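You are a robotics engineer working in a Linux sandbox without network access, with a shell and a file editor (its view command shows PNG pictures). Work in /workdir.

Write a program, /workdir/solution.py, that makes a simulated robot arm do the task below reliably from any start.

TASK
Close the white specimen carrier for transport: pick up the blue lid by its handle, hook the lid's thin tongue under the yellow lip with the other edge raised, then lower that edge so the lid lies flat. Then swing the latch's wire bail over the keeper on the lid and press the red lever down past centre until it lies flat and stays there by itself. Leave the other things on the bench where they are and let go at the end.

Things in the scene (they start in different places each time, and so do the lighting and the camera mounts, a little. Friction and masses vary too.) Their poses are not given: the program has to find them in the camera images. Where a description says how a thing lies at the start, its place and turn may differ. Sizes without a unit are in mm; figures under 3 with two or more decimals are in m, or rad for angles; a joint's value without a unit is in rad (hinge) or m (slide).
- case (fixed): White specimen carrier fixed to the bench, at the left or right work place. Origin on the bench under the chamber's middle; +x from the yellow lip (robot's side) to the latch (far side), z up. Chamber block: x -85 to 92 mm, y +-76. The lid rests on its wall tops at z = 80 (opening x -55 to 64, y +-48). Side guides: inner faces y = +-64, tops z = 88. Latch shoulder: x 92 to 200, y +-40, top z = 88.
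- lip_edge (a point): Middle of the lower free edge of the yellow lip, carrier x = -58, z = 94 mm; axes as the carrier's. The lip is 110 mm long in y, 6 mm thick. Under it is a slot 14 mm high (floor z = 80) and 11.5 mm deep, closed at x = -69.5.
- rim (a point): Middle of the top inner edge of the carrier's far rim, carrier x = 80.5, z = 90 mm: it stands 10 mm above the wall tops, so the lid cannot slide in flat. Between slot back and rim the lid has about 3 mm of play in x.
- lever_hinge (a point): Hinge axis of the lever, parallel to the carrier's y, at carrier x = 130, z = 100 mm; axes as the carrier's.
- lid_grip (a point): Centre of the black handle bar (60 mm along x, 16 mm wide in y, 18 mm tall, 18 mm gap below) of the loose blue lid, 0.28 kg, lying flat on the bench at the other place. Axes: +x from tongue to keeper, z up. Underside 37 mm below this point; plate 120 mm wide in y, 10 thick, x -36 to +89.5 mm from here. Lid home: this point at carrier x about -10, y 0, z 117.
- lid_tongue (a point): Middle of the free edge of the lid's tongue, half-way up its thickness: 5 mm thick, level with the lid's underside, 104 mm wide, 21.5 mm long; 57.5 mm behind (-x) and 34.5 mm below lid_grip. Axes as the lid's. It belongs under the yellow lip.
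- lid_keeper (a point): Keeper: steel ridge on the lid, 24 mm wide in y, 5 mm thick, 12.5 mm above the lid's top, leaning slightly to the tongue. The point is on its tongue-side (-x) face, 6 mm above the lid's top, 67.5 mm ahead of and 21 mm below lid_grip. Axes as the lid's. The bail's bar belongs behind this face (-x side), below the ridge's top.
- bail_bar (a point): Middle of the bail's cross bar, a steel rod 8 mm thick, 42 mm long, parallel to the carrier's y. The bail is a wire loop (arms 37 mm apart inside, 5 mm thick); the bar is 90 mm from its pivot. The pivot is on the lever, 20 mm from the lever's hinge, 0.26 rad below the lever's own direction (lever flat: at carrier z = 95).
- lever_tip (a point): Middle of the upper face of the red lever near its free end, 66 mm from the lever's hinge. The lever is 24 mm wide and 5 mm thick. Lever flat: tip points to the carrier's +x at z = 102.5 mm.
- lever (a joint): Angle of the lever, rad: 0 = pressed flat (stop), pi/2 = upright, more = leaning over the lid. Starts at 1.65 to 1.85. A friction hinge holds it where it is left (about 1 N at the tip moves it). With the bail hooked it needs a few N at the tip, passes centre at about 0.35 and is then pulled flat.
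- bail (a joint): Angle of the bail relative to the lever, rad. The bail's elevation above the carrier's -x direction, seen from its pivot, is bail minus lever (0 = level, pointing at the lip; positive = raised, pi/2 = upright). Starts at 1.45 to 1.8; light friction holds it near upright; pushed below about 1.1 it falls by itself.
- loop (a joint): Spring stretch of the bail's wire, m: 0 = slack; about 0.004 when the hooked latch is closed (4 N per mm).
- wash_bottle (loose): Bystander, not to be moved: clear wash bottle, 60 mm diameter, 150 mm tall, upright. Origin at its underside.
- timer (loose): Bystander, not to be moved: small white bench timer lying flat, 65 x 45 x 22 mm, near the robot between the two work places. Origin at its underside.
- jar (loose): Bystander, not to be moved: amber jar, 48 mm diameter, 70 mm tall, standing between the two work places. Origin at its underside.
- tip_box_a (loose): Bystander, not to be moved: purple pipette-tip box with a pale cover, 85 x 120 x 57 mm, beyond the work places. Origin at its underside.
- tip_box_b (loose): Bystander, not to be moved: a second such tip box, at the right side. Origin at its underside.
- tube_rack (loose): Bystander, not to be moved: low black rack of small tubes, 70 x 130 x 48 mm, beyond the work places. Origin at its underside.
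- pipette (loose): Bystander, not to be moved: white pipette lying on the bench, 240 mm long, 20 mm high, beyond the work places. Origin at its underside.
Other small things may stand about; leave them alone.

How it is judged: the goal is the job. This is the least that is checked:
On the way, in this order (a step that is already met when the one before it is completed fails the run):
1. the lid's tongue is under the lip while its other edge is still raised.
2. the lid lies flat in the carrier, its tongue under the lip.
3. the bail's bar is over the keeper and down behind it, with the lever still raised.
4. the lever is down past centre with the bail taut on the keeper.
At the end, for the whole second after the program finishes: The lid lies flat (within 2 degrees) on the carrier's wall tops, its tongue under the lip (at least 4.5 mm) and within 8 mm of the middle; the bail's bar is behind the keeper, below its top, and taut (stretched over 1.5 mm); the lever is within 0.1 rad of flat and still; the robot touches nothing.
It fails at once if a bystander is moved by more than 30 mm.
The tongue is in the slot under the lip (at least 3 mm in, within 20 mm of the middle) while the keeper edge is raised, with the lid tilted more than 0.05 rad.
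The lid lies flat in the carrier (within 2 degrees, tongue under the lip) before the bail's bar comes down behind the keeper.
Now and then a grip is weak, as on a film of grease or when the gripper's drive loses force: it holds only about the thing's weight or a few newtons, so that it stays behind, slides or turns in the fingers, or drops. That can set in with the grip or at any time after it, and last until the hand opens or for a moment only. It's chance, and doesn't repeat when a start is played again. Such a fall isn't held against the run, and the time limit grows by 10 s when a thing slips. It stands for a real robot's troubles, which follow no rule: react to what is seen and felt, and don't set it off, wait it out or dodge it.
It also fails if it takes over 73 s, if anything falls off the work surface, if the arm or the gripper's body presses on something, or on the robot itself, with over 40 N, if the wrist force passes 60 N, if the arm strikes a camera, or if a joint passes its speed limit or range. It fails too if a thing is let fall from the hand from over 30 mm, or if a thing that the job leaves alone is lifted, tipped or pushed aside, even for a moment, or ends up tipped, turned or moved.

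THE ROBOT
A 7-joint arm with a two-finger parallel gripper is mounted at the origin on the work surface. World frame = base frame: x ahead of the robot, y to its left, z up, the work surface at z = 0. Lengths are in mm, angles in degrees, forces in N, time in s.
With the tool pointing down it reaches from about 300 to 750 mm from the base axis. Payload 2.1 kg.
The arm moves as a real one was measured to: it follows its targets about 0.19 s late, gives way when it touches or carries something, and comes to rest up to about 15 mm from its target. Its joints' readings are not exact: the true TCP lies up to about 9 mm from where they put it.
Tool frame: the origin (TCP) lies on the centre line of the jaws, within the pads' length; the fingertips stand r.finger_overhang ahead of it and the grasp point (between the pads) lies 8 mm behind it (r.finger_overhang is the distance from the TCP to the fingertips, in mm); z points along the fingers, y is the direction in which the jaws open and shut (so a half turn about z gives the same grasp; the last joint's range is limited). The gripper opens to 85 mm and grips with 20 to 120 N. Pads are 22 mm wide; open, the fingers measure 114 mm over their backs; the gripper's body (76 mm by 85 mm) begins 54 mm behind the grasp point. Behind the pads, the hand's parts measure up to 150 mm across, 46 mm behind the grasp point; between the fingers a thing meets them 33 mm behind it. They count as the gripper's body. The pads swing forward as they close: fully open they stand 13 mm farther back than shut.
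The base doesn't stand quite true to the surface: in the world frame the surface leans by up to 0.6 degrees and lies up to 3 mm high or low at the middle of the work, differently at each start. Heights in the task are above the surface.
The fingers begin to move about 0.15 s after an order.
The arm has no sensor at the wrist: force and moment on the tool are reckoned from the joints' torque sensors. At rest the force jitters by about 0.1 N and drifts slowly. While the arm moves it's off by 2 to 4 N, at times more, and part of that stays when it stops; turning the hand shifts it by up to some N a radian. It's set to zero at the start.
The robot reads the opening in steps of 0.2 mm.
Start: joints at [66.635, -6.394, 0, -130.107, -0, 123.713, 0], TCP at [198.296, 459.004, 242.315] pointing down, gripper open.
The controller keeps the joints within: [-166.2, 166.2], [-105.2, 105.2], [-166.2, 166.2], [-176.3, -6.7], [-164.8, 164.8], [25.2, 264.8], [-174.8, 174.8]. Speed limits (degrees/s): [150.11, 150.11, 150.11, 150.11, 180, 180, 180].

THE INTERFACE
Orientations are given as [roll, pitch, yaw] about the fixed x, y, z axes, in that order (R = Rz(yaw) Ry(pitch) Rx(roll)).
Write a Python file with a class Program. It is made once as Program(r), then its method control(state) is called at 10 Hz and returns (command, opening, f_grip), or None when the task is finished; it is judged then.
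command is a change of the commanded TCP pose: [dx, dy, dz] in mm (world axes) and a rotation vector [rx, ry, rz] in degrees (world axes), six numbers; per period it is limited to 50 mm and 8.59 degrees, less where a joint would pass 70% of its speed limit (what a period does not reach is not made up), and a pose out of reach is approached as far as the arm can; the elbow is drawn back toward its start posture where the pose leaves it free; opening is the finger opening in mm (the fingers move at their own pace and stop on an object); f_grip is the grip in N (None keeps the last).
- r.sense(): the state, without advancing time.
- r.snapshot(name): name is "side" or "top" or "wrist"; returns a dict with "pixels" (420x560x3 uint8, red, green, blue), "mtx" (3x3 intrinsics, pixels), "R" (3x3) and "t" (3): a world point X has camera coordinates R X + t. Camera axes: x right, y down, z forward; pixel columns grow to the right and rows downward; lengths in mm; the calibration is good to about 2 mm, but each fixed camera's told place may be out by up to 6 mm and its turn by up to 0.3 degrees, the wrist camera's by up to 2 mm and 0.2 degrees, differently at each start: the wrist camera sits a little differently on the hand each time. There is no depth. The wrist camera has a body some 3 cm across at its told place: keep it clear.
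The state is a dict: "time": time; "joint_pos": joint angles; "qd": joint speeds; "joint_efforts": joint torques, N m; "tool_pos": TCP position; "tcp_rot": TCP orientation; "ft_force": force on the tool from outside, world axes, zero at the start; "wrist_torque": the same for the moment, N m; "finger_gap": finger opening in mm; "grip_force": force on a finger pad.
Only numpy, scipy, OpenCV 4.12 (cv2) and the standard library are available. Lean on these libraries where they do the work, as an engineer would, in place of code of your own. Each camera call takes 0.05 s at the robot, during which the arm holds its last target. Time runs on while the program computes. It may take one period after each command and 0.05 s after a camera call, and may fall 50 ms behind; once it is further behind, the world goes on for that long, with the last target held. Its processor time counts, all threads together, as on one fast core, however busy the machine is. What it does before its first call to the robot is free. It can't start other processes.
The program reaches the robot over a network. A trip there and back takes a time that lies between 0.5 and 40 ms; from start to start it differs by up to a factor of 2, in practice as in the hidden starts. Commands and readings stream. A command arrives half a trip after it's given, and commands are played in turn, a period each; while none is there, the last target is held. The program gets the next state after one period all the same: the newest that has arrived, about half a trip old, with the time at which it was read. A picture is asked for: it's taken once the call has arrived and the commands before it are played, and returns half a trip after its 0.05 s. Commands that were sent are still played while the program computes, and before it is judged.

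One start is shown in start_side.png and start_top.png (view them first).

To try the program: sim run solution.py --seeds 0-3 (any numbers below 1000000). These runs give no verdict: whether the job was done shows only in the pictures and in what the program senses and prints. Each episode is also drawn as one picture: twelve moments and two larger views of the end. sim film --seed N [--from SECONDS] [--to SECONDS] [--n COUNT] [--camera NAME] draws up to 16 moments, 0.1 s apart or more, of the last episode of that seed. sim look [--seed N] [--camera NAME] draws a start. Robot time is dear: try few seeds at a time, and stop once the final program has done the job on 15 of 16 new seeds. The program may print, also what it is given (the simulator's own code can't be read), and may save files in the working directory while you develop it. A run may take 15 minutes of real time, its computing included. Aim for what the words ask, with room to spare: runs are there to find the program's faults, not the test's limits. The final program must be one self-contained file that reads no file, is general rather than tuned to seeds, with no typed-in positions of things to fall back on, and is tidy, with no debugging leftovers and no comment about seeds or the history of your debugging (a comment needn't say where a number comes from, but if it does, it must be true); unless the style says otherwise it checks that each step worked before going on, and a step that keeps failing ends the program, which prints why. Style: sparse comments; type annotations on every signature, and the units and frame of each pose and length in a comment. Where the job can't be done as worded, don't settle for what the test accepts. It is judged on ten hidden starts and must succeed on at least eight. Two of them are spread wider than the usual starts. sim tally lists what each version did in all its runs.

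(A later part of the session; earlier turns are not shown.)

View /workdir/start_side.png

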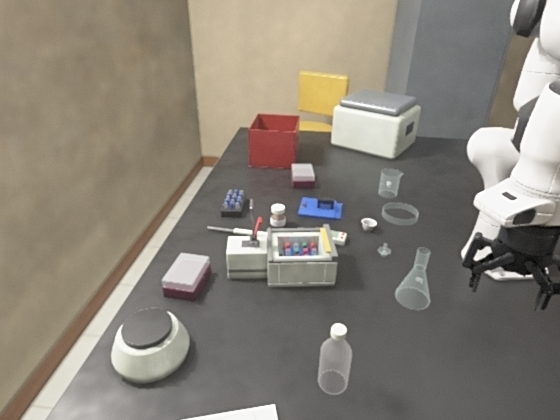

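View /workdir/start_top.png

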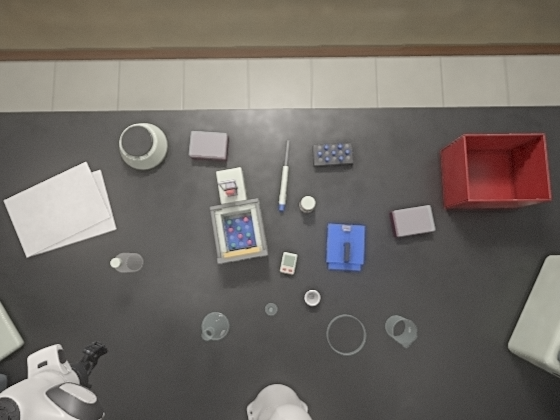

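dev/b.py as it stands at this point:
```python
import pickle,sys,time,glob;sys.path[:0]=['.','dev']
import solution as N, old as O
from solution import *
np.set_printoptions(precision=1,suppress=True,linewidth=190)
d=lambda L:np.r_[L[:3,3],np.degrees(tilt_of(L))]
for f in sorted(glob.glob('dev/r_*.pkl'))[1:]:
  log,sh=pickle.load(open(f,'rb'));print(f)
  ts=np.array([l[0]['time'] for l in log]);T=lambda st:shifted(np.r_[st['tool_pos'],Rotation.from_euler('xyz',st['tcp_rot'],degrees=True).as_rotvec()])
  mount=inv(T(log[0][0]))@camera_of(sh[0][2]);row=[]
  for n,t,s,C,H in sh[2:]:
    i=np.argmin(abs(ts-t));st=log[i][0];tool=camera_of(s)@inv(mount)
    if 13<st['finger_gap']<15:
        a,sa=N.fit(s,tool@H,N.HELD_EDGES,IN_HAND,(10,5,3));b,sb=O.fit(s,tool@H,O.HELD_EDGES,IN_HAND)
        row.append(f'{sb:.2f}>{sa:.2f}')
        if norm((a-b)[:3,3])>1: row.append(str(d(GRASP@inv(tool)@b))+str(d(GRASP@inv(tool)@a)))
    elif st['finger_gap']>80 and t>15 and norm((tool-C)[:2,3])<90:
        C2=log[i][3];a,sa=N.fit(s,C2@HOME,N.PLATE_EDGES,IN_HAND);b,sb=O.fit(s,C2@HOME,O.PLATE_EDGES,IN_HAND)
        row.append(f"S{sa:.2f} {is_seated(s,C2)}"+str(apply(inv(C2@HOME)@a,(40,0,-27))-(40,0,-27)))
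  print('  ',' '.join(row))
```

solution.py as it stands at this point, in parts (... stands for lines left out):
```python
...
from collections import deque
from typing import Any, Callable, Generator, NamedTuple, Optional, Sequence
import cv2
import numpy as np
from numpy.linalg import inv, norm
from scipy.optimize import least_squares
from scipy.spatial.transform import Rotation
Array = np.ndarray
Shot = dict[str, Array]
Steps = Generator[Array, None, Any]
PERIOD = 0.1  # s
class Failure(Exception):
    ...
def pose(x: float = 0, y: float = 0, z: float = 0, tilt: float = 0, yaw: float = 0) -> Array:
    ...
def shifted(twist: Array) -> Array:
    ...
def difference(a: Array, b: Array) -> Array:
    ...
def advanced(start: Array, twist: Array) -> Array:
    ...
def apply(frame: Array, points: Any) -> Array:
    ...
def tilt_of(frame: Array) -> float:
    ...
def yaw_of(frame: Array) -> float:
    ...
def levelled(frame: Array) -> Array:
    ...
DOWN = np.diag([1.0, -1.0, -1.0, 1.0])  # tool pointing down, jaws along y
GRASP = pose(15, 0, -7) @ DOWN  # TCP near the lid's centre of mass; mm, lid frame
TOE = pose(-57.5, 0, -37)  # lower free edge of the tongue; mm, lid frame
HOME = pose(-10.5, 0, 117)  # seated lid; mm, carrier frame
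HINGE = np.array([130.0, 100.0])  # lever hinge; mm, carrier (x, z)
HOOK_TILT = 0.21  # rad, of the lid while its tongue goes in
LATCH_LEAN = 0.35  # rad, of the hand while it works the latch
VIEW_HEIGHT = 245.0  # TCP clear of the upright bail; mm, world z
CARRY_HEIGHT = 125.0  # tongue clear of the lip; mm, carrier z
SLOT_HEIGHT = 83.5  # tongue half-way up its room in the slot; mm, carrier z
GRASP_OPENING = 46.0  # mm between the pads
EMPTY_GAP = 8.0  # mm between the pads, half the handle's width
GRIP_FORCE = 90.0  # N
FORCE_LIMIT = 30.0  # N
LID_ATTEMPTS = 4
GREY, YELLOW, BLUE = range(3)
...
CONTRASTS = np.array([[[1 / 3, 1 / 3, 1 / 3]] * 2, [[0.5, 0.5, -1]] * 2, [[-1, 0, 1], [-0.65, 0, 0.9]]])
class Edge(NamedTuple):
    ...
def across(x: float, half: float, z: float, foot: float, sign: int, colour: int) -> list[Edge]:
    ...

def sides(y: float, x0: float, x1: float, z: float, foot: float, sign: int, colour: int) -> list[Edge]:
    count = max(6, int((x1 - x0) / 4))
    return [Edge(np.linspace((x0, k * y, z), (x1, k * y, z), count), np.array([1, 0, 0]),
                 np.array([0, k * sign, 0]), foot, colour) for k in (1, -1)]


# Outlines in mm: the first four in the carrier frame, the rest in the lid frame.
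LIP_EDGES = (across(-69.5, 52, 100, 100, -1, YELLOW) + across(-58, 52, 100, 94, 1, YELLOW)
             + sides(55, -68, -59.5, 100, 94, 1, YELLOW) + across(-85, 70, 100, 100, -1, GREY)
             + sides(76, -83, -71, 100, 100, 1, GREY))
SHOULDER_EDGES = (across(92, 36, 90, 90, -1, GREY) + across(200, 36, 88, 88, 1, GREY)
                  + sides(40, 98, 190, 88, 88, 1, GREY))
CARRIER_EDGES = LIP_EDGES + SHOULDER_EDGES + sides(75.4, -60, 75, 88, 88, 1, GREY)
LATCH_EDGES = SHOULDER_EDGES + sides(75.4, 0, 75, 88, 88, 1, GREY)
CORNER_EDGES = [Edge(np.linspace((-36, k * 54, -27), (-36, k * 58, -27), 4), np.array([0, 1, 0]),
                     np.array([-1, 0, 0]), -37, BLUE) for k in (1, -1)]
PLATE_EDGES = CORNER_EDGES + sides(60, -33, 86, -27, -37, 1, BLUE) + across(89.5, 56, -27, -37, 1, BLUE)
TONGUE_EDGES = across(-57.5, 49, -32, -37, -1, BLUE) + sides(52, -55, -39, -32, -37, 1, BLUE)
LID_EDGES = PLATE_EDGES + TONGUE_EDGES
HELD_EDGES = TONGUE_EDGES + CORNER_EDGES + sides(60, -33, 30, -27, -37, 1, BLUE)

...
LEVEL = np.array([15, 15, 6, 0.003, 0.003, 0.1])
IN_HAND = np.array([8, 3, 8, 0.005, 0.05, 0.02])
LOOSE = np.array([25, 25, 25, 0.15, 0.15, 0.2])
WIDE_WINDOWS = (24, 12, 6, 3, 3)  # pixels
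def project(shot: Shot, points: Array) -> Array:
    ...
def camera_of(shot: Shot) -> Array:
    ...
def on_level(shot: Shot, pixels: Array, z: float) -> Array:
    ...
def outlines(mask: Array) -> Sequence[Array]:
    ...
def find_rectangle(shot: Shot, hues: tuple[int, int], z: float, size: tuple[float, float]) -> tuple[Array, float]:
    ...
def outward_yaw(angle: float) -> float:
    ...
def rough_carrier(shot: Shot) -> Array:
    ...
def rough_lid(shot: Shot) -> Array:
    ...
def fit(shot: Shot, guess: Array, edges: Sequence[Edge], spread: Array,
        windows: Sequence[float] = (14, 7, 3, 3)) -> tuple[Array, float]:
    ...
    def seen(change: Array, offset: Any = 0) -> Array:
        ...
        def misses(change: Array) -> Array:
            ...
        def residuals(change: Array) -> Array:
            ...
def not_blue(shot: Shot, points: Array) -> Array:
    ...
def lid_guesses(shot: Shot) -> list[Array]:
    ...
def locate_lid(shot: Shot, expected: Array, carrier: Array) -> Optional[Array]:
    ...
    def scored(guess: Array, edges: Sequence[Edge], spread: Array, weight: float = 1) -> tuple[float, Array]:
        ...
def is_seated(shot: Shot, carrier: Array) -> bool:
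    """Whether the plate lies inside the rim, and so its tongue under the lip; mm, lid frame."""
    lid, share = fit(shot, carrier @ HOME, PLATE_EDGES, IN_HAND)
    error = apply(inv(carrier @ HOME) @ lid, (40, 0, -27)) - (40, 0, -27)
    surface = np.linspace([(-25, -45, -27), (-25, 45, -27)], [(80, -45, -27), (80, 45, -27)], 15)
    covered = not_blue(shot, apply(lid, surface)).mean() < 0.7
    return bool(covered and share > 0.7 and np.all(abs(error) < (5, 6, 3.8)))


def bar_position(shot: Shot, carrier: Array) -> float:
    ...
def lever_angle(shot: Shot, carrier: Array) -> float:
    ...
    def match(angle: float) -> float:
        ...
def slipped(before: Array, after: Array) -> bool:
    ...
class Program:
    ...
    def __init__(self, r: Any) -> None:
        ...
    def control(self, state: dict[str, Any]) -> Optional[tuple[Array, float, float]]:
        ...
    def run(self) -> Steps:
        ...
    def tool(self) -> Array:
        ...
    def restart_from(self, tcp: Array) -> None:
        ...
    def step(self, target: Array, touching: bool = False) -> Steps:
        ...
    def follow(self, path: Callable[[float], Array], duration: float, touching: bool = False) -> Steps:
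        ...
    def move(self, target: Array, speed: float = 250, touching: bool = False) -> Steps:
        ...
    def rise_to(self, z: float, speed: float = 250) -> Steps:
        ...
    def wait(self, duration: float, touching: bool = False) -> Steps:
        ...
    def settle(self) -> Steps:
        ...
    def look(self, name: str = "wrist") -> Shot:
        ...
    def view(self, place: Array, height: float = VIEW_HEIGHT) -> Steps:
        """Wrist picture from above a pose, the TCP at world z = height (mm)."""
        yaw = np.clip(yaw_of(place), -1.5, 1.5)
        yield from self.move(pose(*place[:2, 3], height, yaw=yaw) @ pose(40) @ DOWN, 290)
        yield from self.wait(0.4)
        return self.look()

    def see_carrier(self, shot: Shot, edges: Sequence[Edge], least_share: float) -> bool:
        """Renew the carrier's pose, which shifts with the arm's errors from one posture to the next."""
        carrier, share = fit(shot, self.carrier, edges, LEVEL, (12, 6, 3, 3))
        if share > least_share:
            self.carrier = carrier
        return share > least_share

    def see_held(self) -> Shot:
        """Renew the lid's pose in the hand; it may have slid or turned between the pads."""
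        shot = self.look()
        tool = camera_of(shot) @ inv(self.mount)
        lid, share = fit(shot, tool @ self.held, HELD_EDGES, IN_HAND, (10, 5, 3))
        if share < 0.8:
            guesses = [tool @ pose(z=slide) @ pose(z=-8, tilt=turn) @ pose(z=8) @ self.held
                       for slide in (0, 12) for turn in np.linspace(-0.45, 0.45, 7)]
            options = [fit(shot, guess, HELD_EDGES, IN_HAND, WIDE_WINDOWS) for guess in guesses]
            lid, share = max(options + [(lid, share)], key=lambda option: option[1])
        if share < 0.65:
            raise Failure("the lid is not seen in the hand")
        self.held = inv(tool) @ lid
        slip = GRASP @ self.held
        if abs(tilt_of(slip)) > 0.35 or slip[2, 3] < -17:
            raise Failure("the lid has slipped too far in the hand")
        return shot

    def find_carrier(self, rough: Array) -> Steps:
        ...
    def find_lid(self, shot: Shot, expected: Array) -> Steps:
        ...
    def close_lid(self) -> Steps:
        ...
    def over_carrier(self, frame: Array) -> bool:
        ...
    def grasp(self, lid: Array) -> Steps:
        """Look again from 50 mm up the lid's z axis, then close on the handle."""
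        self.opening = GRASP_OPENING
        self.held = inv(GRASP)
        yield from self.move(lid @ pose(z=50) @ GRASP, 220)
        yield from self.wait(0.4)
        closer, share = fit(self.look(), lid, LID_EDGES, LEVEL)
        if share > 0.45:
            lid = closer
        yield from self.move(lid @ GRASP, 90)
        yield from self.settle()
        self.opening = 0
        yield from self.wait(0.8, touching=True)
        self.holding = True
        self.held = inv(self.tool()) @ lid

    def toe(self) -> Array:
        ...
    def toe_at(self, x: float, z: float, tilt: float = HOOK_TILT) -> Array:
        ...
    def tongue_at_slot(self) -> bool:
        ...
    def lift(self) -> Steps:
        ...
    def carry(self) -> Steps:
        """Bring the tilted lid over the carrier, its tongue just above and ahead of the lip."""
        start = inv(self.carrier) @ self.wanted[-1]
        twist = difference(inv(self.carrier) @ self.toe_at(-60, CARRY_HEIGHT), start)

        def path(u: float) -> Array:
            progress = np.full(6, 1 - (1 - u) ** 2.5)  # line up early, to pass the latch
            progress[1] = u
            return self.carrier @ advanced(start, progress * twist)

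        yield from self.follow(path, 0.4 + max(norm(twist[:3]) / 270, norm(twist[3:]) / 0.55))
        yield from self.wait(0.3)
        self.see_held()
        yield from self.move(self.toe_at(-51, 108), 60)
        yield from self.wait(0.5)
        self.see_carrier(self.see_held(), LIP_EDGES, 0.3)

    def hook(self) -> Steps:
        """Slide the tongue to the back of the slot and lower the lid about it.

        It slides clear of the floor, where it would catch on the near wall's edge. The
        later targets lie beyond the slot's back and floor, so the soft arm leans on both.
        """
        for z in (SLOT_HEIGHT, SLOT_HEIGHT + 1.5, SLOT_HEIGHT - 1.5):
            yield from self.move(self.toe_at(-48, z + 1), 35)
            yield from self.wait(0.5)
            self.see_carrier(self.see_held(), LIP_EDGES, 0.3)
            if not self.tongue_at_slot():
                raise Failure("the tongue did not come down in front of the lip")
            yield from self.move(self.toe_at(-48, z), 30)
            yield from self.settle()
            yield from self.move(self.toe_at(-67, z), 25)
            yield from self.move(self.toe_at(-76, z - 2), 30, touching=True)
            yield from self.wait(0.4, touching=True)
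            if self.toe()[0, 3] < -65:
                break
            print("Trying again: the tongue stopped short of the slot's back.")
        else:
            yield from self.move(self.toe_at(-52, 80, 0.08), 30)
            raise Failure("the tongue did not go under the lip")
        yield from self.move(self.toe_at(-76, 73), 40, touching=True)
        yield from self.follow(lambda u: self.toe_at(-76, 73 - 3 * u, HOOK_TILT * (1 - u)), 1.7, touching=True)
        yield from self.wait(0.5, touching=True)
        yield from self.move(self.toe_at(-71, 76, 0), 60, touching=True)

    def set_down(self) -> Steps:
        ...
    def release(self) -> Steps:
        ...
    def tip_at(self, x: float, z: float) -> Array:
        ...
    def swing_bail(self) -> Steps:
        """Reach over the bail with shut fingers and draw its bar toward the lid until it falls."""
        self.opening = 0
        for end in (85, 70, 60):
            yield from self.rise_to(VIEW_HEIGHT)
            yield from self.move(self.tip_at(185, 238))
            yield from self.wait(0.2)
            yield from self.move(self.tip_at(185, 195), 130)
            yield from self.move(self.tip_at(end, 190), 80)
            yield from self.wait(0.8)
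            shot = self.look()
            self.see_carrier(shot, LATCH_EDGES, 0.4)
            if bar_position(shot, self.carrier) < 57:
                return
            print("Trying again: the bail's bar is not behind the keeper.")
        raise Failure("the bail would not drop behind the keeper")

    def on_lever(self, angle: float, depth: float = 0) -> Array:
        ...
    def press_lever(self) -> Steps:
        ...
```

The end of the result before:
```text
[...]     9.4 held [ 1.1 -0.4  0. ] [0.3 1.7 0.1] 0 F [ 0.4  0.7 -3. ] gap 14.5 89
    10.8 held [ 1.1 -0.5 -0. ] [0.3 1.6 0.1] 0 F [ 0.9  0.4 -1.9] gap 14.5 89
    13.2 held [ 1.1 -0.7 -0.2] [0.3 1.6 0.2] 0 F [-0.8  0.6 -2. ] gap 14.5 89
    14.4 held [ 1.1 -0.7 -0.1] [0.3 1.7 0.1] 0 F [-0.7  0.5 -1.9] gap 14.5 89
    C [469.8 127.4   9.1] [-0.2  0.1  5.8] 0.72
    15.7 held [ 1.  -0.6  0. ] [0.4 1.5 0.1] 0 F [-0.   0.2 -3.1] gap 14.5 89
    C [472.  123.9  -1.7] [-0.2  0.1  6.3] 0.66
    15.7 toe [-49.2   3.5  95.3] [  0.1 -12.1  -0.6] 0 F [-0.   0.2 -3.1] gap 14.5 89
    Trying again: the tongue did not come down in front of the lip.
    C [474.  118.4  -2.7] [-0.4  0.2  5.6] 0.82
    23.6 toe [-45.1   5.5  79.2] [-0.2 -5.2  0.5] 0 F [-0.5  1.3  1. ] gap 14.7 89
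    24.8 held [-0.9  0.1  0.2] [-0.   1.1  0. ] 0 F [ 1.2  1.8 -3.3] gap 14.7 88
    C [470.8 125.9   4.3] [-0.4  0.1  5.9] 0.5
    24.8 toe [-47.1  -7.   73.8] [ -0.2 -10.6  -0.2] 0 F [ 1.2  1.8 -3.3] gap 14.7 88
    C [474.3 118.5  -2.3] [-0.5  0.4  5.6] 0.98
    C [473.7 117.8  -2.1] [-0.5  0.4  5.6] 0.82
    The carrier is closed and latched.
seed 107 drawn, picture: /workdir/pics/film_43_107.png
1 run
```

```bash
cd /workdir; cat > dev/ov.py <<'E'
import pickle,sys;sys.path[:0]=['.']
from solution import *
log,sh=pickle.load(open('dev/r_14680.48.pkl','rb'));out=[]
for n,t,s,C,H in sh:
    if 14<t<16 or 24.5<t<25:
        T,share=fit(s,C,LIP_EDGES,LEVEL,(12,6,3,3))
        im=cv2.resize(s['pixels'][:130,60:460,::-1],None,fx=4,fy=4,interpolation=cv2.INTER_CUBIC)
        for M,col in((C,(0,0,255)),(T,(0,255,0))):
            for e in LIP_EDGES:
                for u in project(s,apply(M,e.points)): cv2.circle(im,(int((u[0]-60+.5)*4),int((u[1]+.5)*4)),2,col,-1)
        out.append(im)
    if t>30:
        L,share=fit(s,C@HOME,PLATE_EDGES,IN_HAND);print(t,share,apply(inv(C@HOME)@L,(40,0,-27))-(40,0,-27),np.degrees(yaw_of(inv(C)@L)))
cv2.imwrite('dev/m.png',np.vstack(out))
E
python3 dev/ov.py
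```

View /workdir/dev/m.png

```text
33.5083 0.9148936170212766 [ 2.39922076 -2.58568263 -4.94692836] -0.459294576546422
37.5833 0.48936170212765956 [ 6.94395352  4.25901704 -9.16973631] -1.4501779088327926
39.0583 0.5212765957446809 [ 8.30901107  2.41309098 -6.91267095] -2.066442595995506
44.7417 0.9361702127659575 [2.31846212 0.94109084 2.12322683] -0.3167878197380794
```

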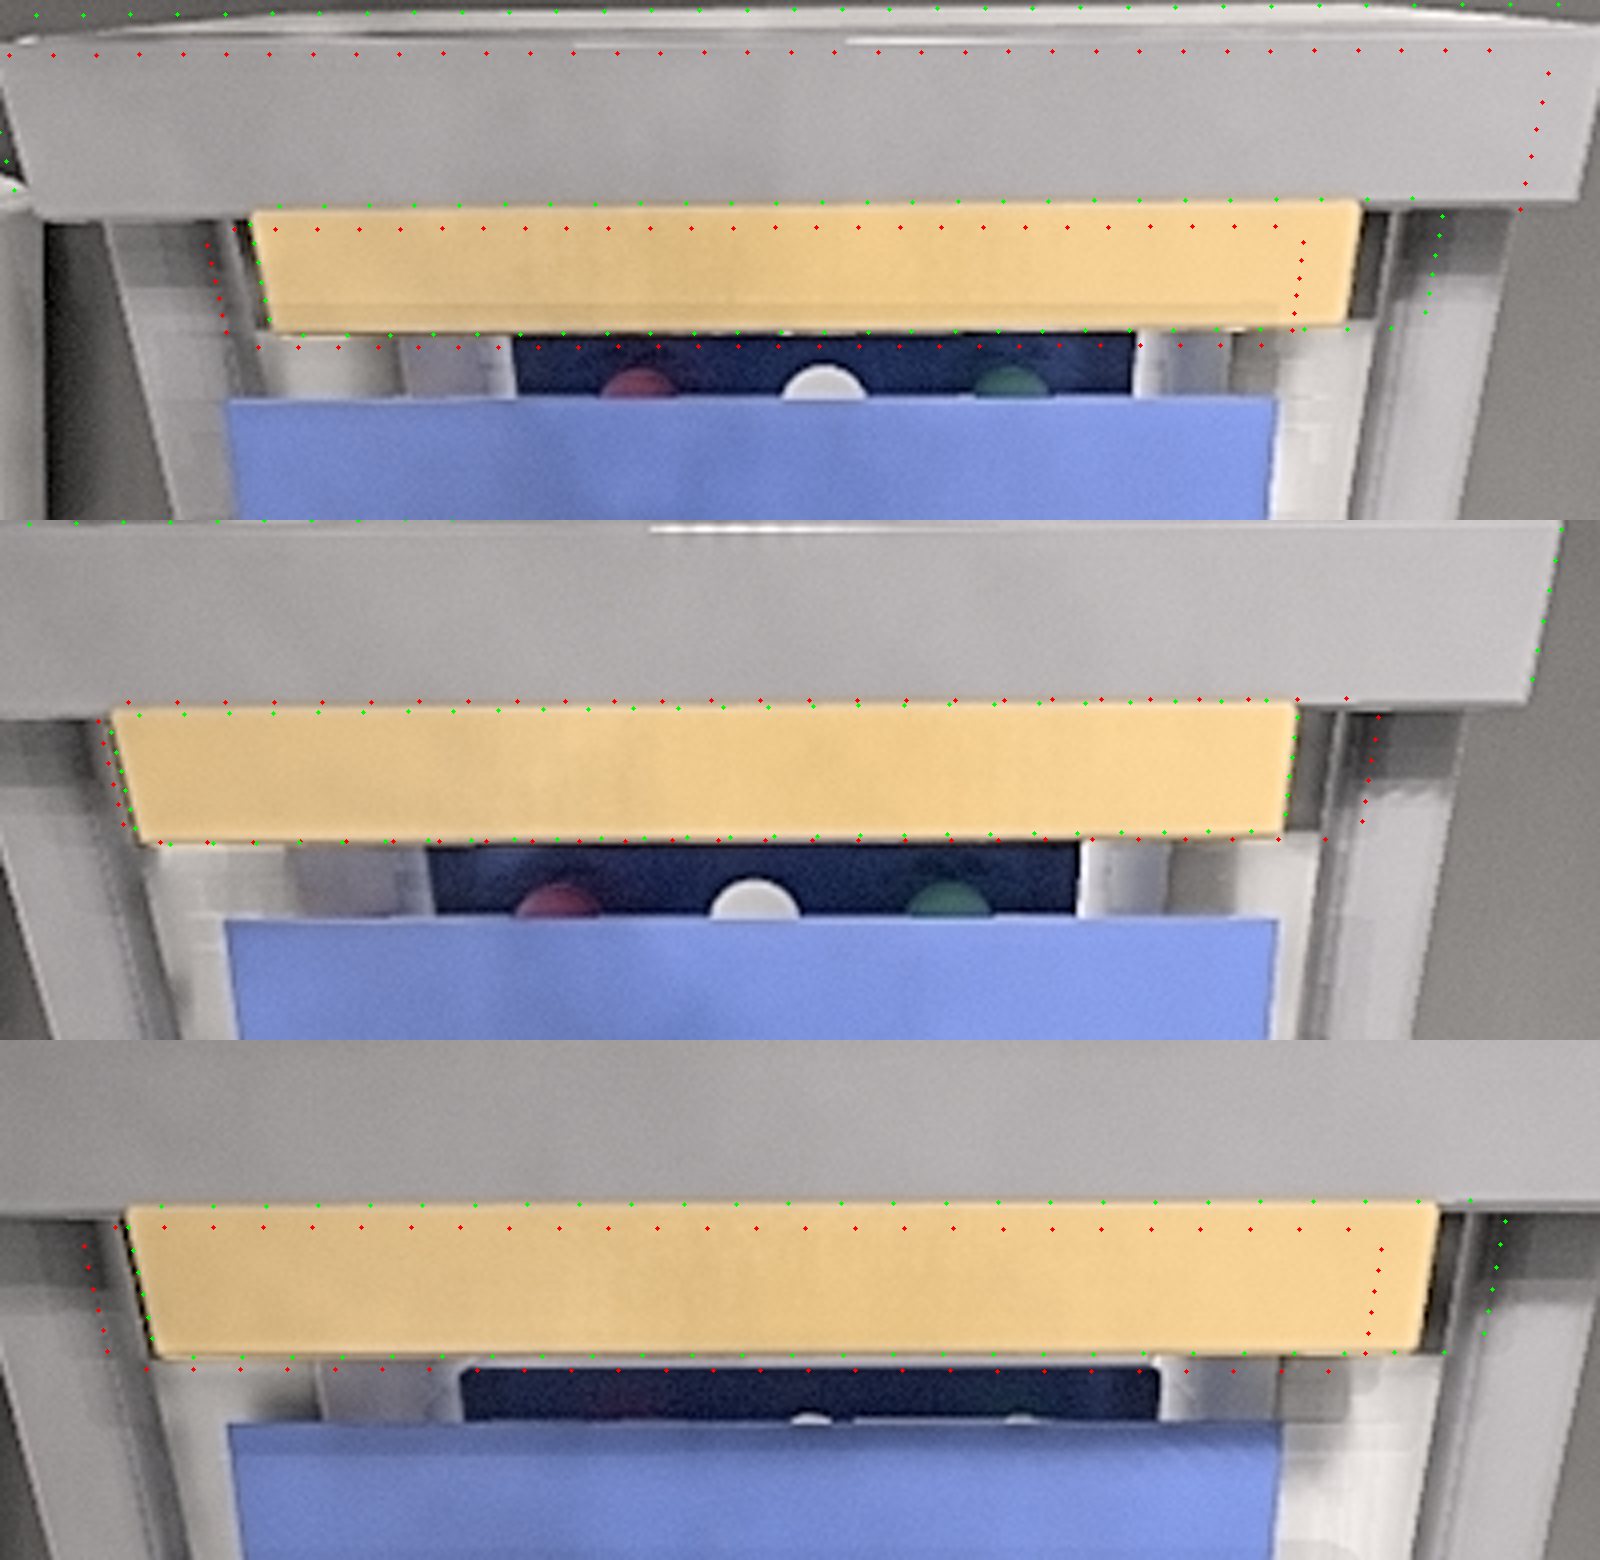

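```bash
cd /workdir; cp solution.py dev/old.py; python3 - <<'E'
s=open('solution.py').read()
def rep(a,b):
    global s
    assert a in s,a
    s=s.replace(a,b)
i=s.index('# Outlines in mm');j=s.index('LATCH_EDGES =')
s=s[:i]+'''# Outlines in mm, carrier frame.
LIP_EDGES = (across(-69.5, 52, 100, 100, -1, YELLOW) + across(-58, 52, 100, 94, 1, YELLOW)
             + 3 * sides(55, -68, -59.5, 100, 94, 1, YELLOW))  # the short ends alone fix y and z
BACK_EDGES = across(-85, 70, 100, 100, -1, GREY) + sides(76, -83, -71, 100, 100, 1, GREY)
SHOULDER_EDGES = (across(92, 36, 90, 90, -1, GREY) + across(200, 36, 88, 88, 1, GREY)
                  + sides(40, 98, 190, 88, 88, 1, GREY))
CARRIER_EDGES = LIP_EDGES + BACK_EDGES + SHOULDER_EDGES + sides(75.4, -60, 75, 88, 88, 1, GREY)
'''+s[j:]
rep('CORNER_EDGES = [','# Outlines in mm, lid frame.\nCORNER_EDGES = [')
rep('''    def see_carrier(self, shot: Shot, edges: Sequence[Edge], least_share: float) -> bool:
''','''    def see_carrier(self, shot: Shot, edges: Sequence[Edge], least_share: float,
                    windows: Sequence[float] = (14, 7, 3, 3)) -> bool:
''')
rep('edges, LEVEL, (12, 6, 3, 3))','edges, LEVEL, windows)')
rep('''    def see_held(self)''','''    def see_lip(self, shot: Shot) -> bool:
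        """Renew the carrier's pose from close up, provided that both ends of the lip are found."""
        return self.see_carrier(shot, LIP_EDGES, 0.85, (36, *WIDE_WINDOWS))

    def see_held(self)''')
rep('''            self.see_carrier(self.see_held(), LIP_EDGES, 0.3)
''','''            self.see_lip(self.see_held())
''')
rep('self.see_carrier(self.see_held(), LIP_EDGES, 0.3)','self.see_lip(self.see_held())')
rep('''        closer, share = fit(self.look(), lid, LID_EDGES, LEVEL)
''','''        shot = self.look()
        if self.over_carrier(lid):
            self.see_lip(shot)
        closer, share = fit(shot, lid, LID_EDGES, LEVEL)
''')
rep('''            if self.toe()[0, 3] < -65:
                break
            print("Trying again: the tongue stopped short of the slot's back.")''','''            x, y = self.toe()[:2, 3]
            if x < -65 and abs(y) < 3.2:
                break
            print("Trying again: the tongue is not centred at the slot's back.")''')
rep('''    return bool(covered and share > 0.7 and np.all(abs(error) < (5, 6, 3.8)))''','''    on_guide = abs(error[1]) + error[2] > 6.8  # off to one side and raised
    return bool(covered and not on_guide and share > 0.7 and np.all(abs(error) < (5, 5, 3.8)))''')
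open('solution.py','w').write(s)
E
cat > dev/b.py <<'E'
import pickle,sys,time,glob;sys.path[:0]=['.','dev']
import solution as N, old as O
from solution import *
np.set_printoptions(precision=1,suppress=True,linewidth=190)
rng=np.random.default_rng(0)
for f in sorted(glob.glob('dev/r_*.pkl'))[1:]:
  log,sh=pickle.load(open(f,'rb'))
  ts=np.array([l[0]['time'] for l in log]);row=[]
  C0,s0=fit(sh[2][2],rough_carrier(sh[2][2]),CARRIER_EDGES,LEVEL);row.append(f'{s0:.2f}')
  for n,t,s,C,H in sh[3:]:
    i=np.argmin(abs(ts-t));st=log[i][0];e=apply(inv(C0),camera_of(s)[:3,3])
    if 13<st['finger_gap']<16 and abs(e[1])<25 and e[0]<-60 and e[2]<283:
        a,sa=N.fit(s,C0,N.LIP_EDGES,LEVEL,(36,*WIDE_WINDOWS));lip=lambda T:apply(inv(log[i][3])@T,(-64,0,100))-(-64,0,100)
        dev=max(norm(lip(N.fit(s,C0@pose(*rng.uniform(-5,5,3)),N.LIP_EDGES,LEVEL,(36,*WIDE_WINDOWS))[0])-lip(a)) for k in range(3))
        row.append(f'L{sa:.2f}{lip(a)}{np.degrees(yaw_of(inv(log[i][3])@a)):.1f}/{dev:.1f}')
    elif st['finger_gap']>80 and t>15 and abs(e[1])<40 and e[2]<400:
        C2,s2=fit(s,C,CARRIER_EDGES,LEVEL);a,sa=N.fit(s,C2@HOME,N.PLATE_EDGES,IN_HAND)
        row.append(f'S{s2:.2f}{"T" if is_seated(s,C2) else "F"}'+str(apply(inv(C2@HOME)@a,(40,0,-27))-(40,0,-27)))
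  print(f[6:-4],' '.join(row))
E
python3 dev/b.py
```

```text
13646.54 0.93 L0.69[-0.4  0.2  0.4]0.5/0.1 L0.66[-1.   0.   0.2]0.5/0.1 S0.92T[-1.3 -1.1  0.2] S0.80T[ 2.3 -1.2 -0.4]
13646.72 0.96 L0.82[ 0.  -0.  -0.1]0.0/0.1 L0.75[ 0.  -0.  -0.1]-0.0/0.1 S0.97T[-1.1  2.9  1.7] S0.82T[2.4 2.9 0.4]
13646.86 0.90 L0.88[ 0.   0.1 -0.1]-0.0/0.1 L0.70[ 0.   0.  -0.1]0.0/0.1 S0.88T[-1.3  0.1 -0.1] S0.77T[ 2.3  0.1 -0.7]
13647.07 1.00 L0.76[-0.1  0.1  0.5]-0.0/0.0 L0.70[ 0.  -0.   0.1]-0.0/0.0 S0.93T[-1.2  0.3  0.1] S0.79T[ 2.5  0.2 -0.4]
13755.91 0.87 L0.88[-0.2  0.1 -0.3]0.2/0.1 L0.75[ 0.  -0.  -0.1]0.0/0.1 S0.82T[-1.1  1.2 -0.3] S0.66T[ 2.3  1.2 -0.5]
13756.16 0.99 L0.81[-0.   0.   0.1]0.0/0.1 L0.74[-0.   0.1  0. ]-0.0/0.1 S0.98T[-0.9  0.3 -1.2] S0.83T[ 2.2  0.3 -1.2]
13756.39 0.99 S0.92F[ 0.6 -3.9  5.6] S0.99T[-1.1 -2.4 -0.3] S0.78T[ 2.4 -2.4 -0.7]
13756.63 0.94 L0.88[-0.   0.1  0.5]0.0/0.1 L0.70[-0.   0.  -0.1]0.0/0.1 S0.94T[-0.9  0.6 -0.4] S0.77T[2.4 0.5 0.1]
13880.23 0.99 L0.74[-0.   0.   0.1]-0.0/0.1 L0.85[ 0.  0. -0.]-0.0/0.1 S0.96T[-1.3 -0.4 -0.6] S0.83T[ 2.4 -0.4 -0.7]
13880.25 0.90 L0.81[-0.   0.1  0.2]-0.0/0.1 L0.76[ 0. -0.  0.]0.0/0.1 S0.88T[-1.1  2.4  1.1] S0.77T[1.9 2.2 0.2]
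13880.29 0.92 L0.72[-0.   0.1  0.2]-0.0/0.0 L0.72[-0.  0.  0.]-0.0/0.1 S0.95T[-1.2  0.1  0.1] S0.81T[ 2.6  0.1 -0.5]
13880.73 0.94 L0.80[ 0.  -0.  -0.1]0.0/0.1 L0.90[-0.   0.  -0.1]-0.0/0.1 S0.98T[-0.9 -2.4 -0.2] S0.82T[ 2.3 -2.4 -0.7]
13930.97 0.90 L0.77[ 0.   0.1 -0.3]0.0/0.1 L0.78[ 0.   0.  -0.3]-0.0/0.1 S0.85T[-0.7  1.  -0.4] S0.75T[ 1.9  0.9 -0.5]
13931.33 0.89 L0.70[-0.7  0.  -0.2]-0.0/0.1 L0.75[ 0.  -0.1 -0.3]-0.0/0.1 S0.86T[-1.1 -2.6  0.1] S0.78T[ 1.9 -2.6 -0.6]
13933.11 0.92 L0.77[-0.  -0.1  0.6]0.0/0.1 L0.77[-0.   0.1  0.3]-0.0/0.0 S0.94T[-1.2  1.1  0.1] S0.73T[ 2.2  1.1 -0.2]
13940.10 0.99 L0.73[-0.  -0.   0.3]-0.0/0.0 L0.70[-0.  -0.   0.1]0.0/0.0 S0.94T[-1.6  0.1 -0.1] S0.81T[ 2.4  0.  -0.8]
14022.64 0.93 S0.99F[ 0.  0. -0.] S0.98F[0. 0. 0.]
14022.74 0.93 L0.23[-11.8  -4.4   0.5]1.0/24.7 L0.24[12.9 -5.6 -1. ]0.4/8.3 S0.74F[-2. -4.  7.] L0.99[-0.3  0.   0. ]-0.0/0.1 L0.80[ 0.  -0.  -0.1]-0.0/0.0 S0.95T[-1.1  0.1 -0.6] S0.81T[ 2.5  0.1 -1.1]
14022.75 0.83 L0.47[-0.5  3.   3.3]0.5/7.2 L0.70[-0.4 -0.   0.3]0.5/0.1 L0.74[-0.   0.   0.2]-0.0/0.1 S0.83F[-6.4  0.4  6.1] L0.70[-0.9  2.6  3.7]0.4/0.1 S0.94T[-1.1 -3.3  0.9] S0.76T[ 2.2 -3.3  0.2]
14270.43 0.89 L0.70[-0.7  0.  -0.1]-0.0/0.1 L0.70[-0.  -0.  -0.1]-0.0/0.0 S0.87T[-0.9 -2.   0.3] S0.78T[ 2.1 -2.   0.3]
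14270.48 0.91 S0.63F[-4.   8.2  7.6] L0.77[-0.6 -0.   0.1]0.7/0.1 L0.73[-0.  -0.1  0.1]0.0/0.1 S0.87T[-1.2  0.9  0. ] S0.70T[ 2.   0.8 -0.5]
14270.57 0.85 S0.57F[ 0.9  6.8 -8.5]
14346.61 0.94 L0.69[0.  0.1 0. ]0.0/0.1 L0.64[-0.  0.  0.]0.0/0.0 S0.90T[ 0.1  0.4 -0.3] S0.76T[ 1.8  0.3 -0.3]
14680.48 0.99 L0.92[  1.7  -4.2 -10.9]0.1/0.1 L0.92[-0.2  0.1 -0.1]-0.3/0.1 S0.84F[5.3 3.7 5.6] L0.73[ 0.5 -3.1 -6.7]-0.0/0.1 S0.99F[-0.7  5.   1.9] S0.83F[2.3 5.1 2.3]
```

```bash
cd /workdir; python3 - <<'E'
s=open('solution.py').read()
def rep(a,b):
    global s
    assert a in s,a
    s=s.replace(a,b)
i=s.index('LIP_EDGES = (across');j=s.index('BACK_EDGES =')
s=s[:i]+'''LIP_ENDS = 3 * sides(55, -68, -59.5, 100, 94, 1, YELLOW)  # weighted up: they alone fix y and z
LIP_EDGES = LIP_ENDS + across(-69.5, 52, 100, 100, -1, YELLOW) + across(-58, 52, 100, 94, 1, YELLOW)
'''+s[j:]
rep('''    def see_carrier(self, shot: Shot, edges: Sequence[Edge], least_share: float,
                    windows: Sequence[float] = (14, 7, 3, 3)) -> bool:
''','''    def see_carrier(self, shot: Shot, edges: Sequence[Edge], least_share: float) -> bool:
''')
rep('edges, LEVEL, windows)','edges, LEVEL)')
rep('''    def see_lip(self, shot: Shot) -> bool:''','''    def see_lip(self, shot: Shot) -> None:''')
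rep('''        return self.see_carrier(shot, LIP_EDGES, 0.85, (36, *WIDE_WINDOWS))
''','''        carrier, share = fit(shot, self.carrier, LIP_EDGES, LEVEL, (36, *WIDE_WINDOWS))
        if share > 0.55 and fit(shot, carrier, LIP_ENDS, LEVEL / 100, (3,))[1] > 0.7:
            self.carrier = carrier
''')
rep('> 6.8  #','> 6.5  #');rep('(5, 5, 3.8)','(5, 4.1, 3.8)')
open('solution.py','w').write(s)
E
sed -i "s|row.append(f'L{sa:.2f}|row.append(f'L{sa:.2f},{fit(s,a,LIP_ENDS,LEVEL/100,(3,))[1]:.2f}|" dev/b.py; python3 dev/b.py | sed 's/S0\.[0-9]*T\[[^]]*\]/T/g'
cat > dev/ov.py <<'E'
import pickle,sys;sys.path[:0]=['.']
from solution import *
log,sh=pickle.load(open('dev/r_14022.75.pkl','rb'));out=[]
for n,t,s,C,H in sh:
    if 14<t<18 or 30<t<31:
        T,share=fit(s,C,LIP_EDGES,LEVEL,(36,*WIDE_WINDOWS));print(t,share)
        im=cv2.resize(s['pixels'][:130,60:460,::-1],None,fx=3,fy=3,interpolation=cv2.INTER_CUBIC)
        for M,col in((C,(0,0,255)),(T,(0,255,0))):
            for e in LIP_EDGES:
                for u in project(s,apply(M,e.points)): cv2.circle(im,(int((u[0]-60+.5)*3),int((u[1]+.5)*3)),2,col,-1)
        out.append(im)
cv2.imwrite('dev/m.png',np.vstack(out))
E
python3 dev/ov.py
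```

View /workdir/dev/m.png

```text
13646.54 0.93 L0.69,0.75[-0.4  0.2  0.4]0.5/0.1 L0.66,0.75[-1.   0.   0.2]0.5/0.1 T T
13646.72 0.96 L0.82,1.00[ 0.  -0.  -0.1]0.0/0.1 L0.75,1.00[ 0.  -0.  -0.1]-0.0/0.1 T T
13646.86 0.90 L0.88,1.00[ 0.   0.1 -0.1]-0.0/0.1 L0.70,1.00[ 0.   0.  -0.1]0.0/0.1 T T
13647.07 1.00 L0.76,0.92[-0.1  0.1  0.5]-0.0/0.0 L0.70,1.00[ 0.  -0.   0.1]-0.0/0.1 T T
13755.91 0.87 L0.88,1.00[-0.2  0.1 -0.3]0.2/0.1 L0.75,1.00[ 0.  -0.  -0.1]0.0/0.1 T T
13756.16 0.99 L0.81,1.00[-0.   0.   0.1]0.0/0.1 L0.74,1.00[-0.   0.1  0. ]-0.0/0.1 T T
13756.39 0.99 S0.92F[ 0.6 -3.9  5.6] T T
13756.63 0.94 L0.88,1.00[-0.   0.1  0.5]0.0/0.1 L0.70,1.00[-0.   0.  -0.1]0.0/0.1 T T
13880.23 0.99 L0.74,1.00[-0.   0.   0.1]-0.0/0.1 L0.85,1.00[ 0.  0. -0.]-0.0/0.1 T T
13880.25 0.90 L0.81,1.00[-0.   0.1  0.2]-0.0/0.1 L0.76,1.00[ 0. -0.  0.]0.0/0.1 T T
13880.29 0.94 L0.74,0.92[-0.   0.1  0.2]-0.0/0.1 L0.74,1.00[-0.  0. -0.]-0.0/0.1 T T
13880.73 0.94 L0.80,1.00[ 0.  -0.  -0.1]0.0/0.1 L0.90,1.00[-0.   0.  -0.1]-0.0/0.1 T T
13930.97 0.90 L0.77,1.00[ 0.   0.1 -0.3]0.0/0.1 L0.78,1.00[ 0.   0.  -0.3]-0.0/0.1 T T
13931.33 0.89 L0.70,1.00[-0.7  0.  -0.2]-0.0/0.1 L0.75,1.00[ 0.  -0.1 -0.3]-0.0/0.1 T T
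13933.11 0.92 L0.77,1.00[-0.  -0.1  0.6]0.0/0.1 L0.77,1.00[-0.   0.1  0.3]-0.0/0.0 T T
13940.10 0.99 L0.73,1.00[-0.  -0.   0.3]-0.0/0.0 L0.70,1.00[-0.  -0.   0.1]0.0/0.0 T T
14022.64 0.93 S0.99F[ 0. -0.  0.] S0.98F[0. 0. 0.]
14022.74 0.93 L0.24,0.00[-11.9  -4.4   0.5]1.0/24.8 L0.24,0.08[12.9 -5.6 -1. ]0.4/8.3 S0.74F[-2. -4.  7.] L0.99,1.00[-0.3  0.   0. ]-0.0/0.1 L0.80,1.00[ 0.  -0.  -0.1]-0.0/0.0 T T
14022.75 0.83 L0.47,0.42[-0.5  3.   3.3]0.5/7.2 L0.70,1.00[-0.4 -0.   0.3]0.5/0.1 L0.74,1.00[-0.   0.   0.2]-0.0/0.1 S0.83F[-6.4  0.4  6.1] L0.70,1.00[-0.9  2.6  3.7]0.4/0.1 T T
14270.43 0.89 L0.70,1.00[-0.7  0.  -0.1]-0.0/0.1 L0.70,1.00[-0.  -0.  -0.1]-0.0/0.0 T T
14270.48 0.91 S0.63F[-4.   8.2  7.6] L0.77,1.00[-0.6 -0.   0.1]0.7/0.1 L0.73,1.00[-0.  -0.1  0.1]0.0/0.1 T T
14270.57 0.85 S0.57F[ 0.9  6.8 -8.5]
14346.61 0.94 L0.69,0.83[0.  0.1 0. ]0.0/0.1 L0.64,0.83[-0.  0.  0.]0.0/0.0 T T
14680.48 0.99 L0.92,1.00[  1.7  -4.2 -10.9]0.1/0.1 L0.92,1.00[-0.2  0.1 -0.1]-0.3/0.1 S0.84F[5.3 3.7 5.6] L0.73,1.00[ 0.5 -3.1 -6.7]-0.0/0.1 S0.99F[-0.7  5.   1.9] S0.83F[2.3 5.1 2.3]
14.7083 0.4659090909090909
15.8917 0.7045454545454546
17.375 0.7386363636363636
30.475 0.7045454545454546
```

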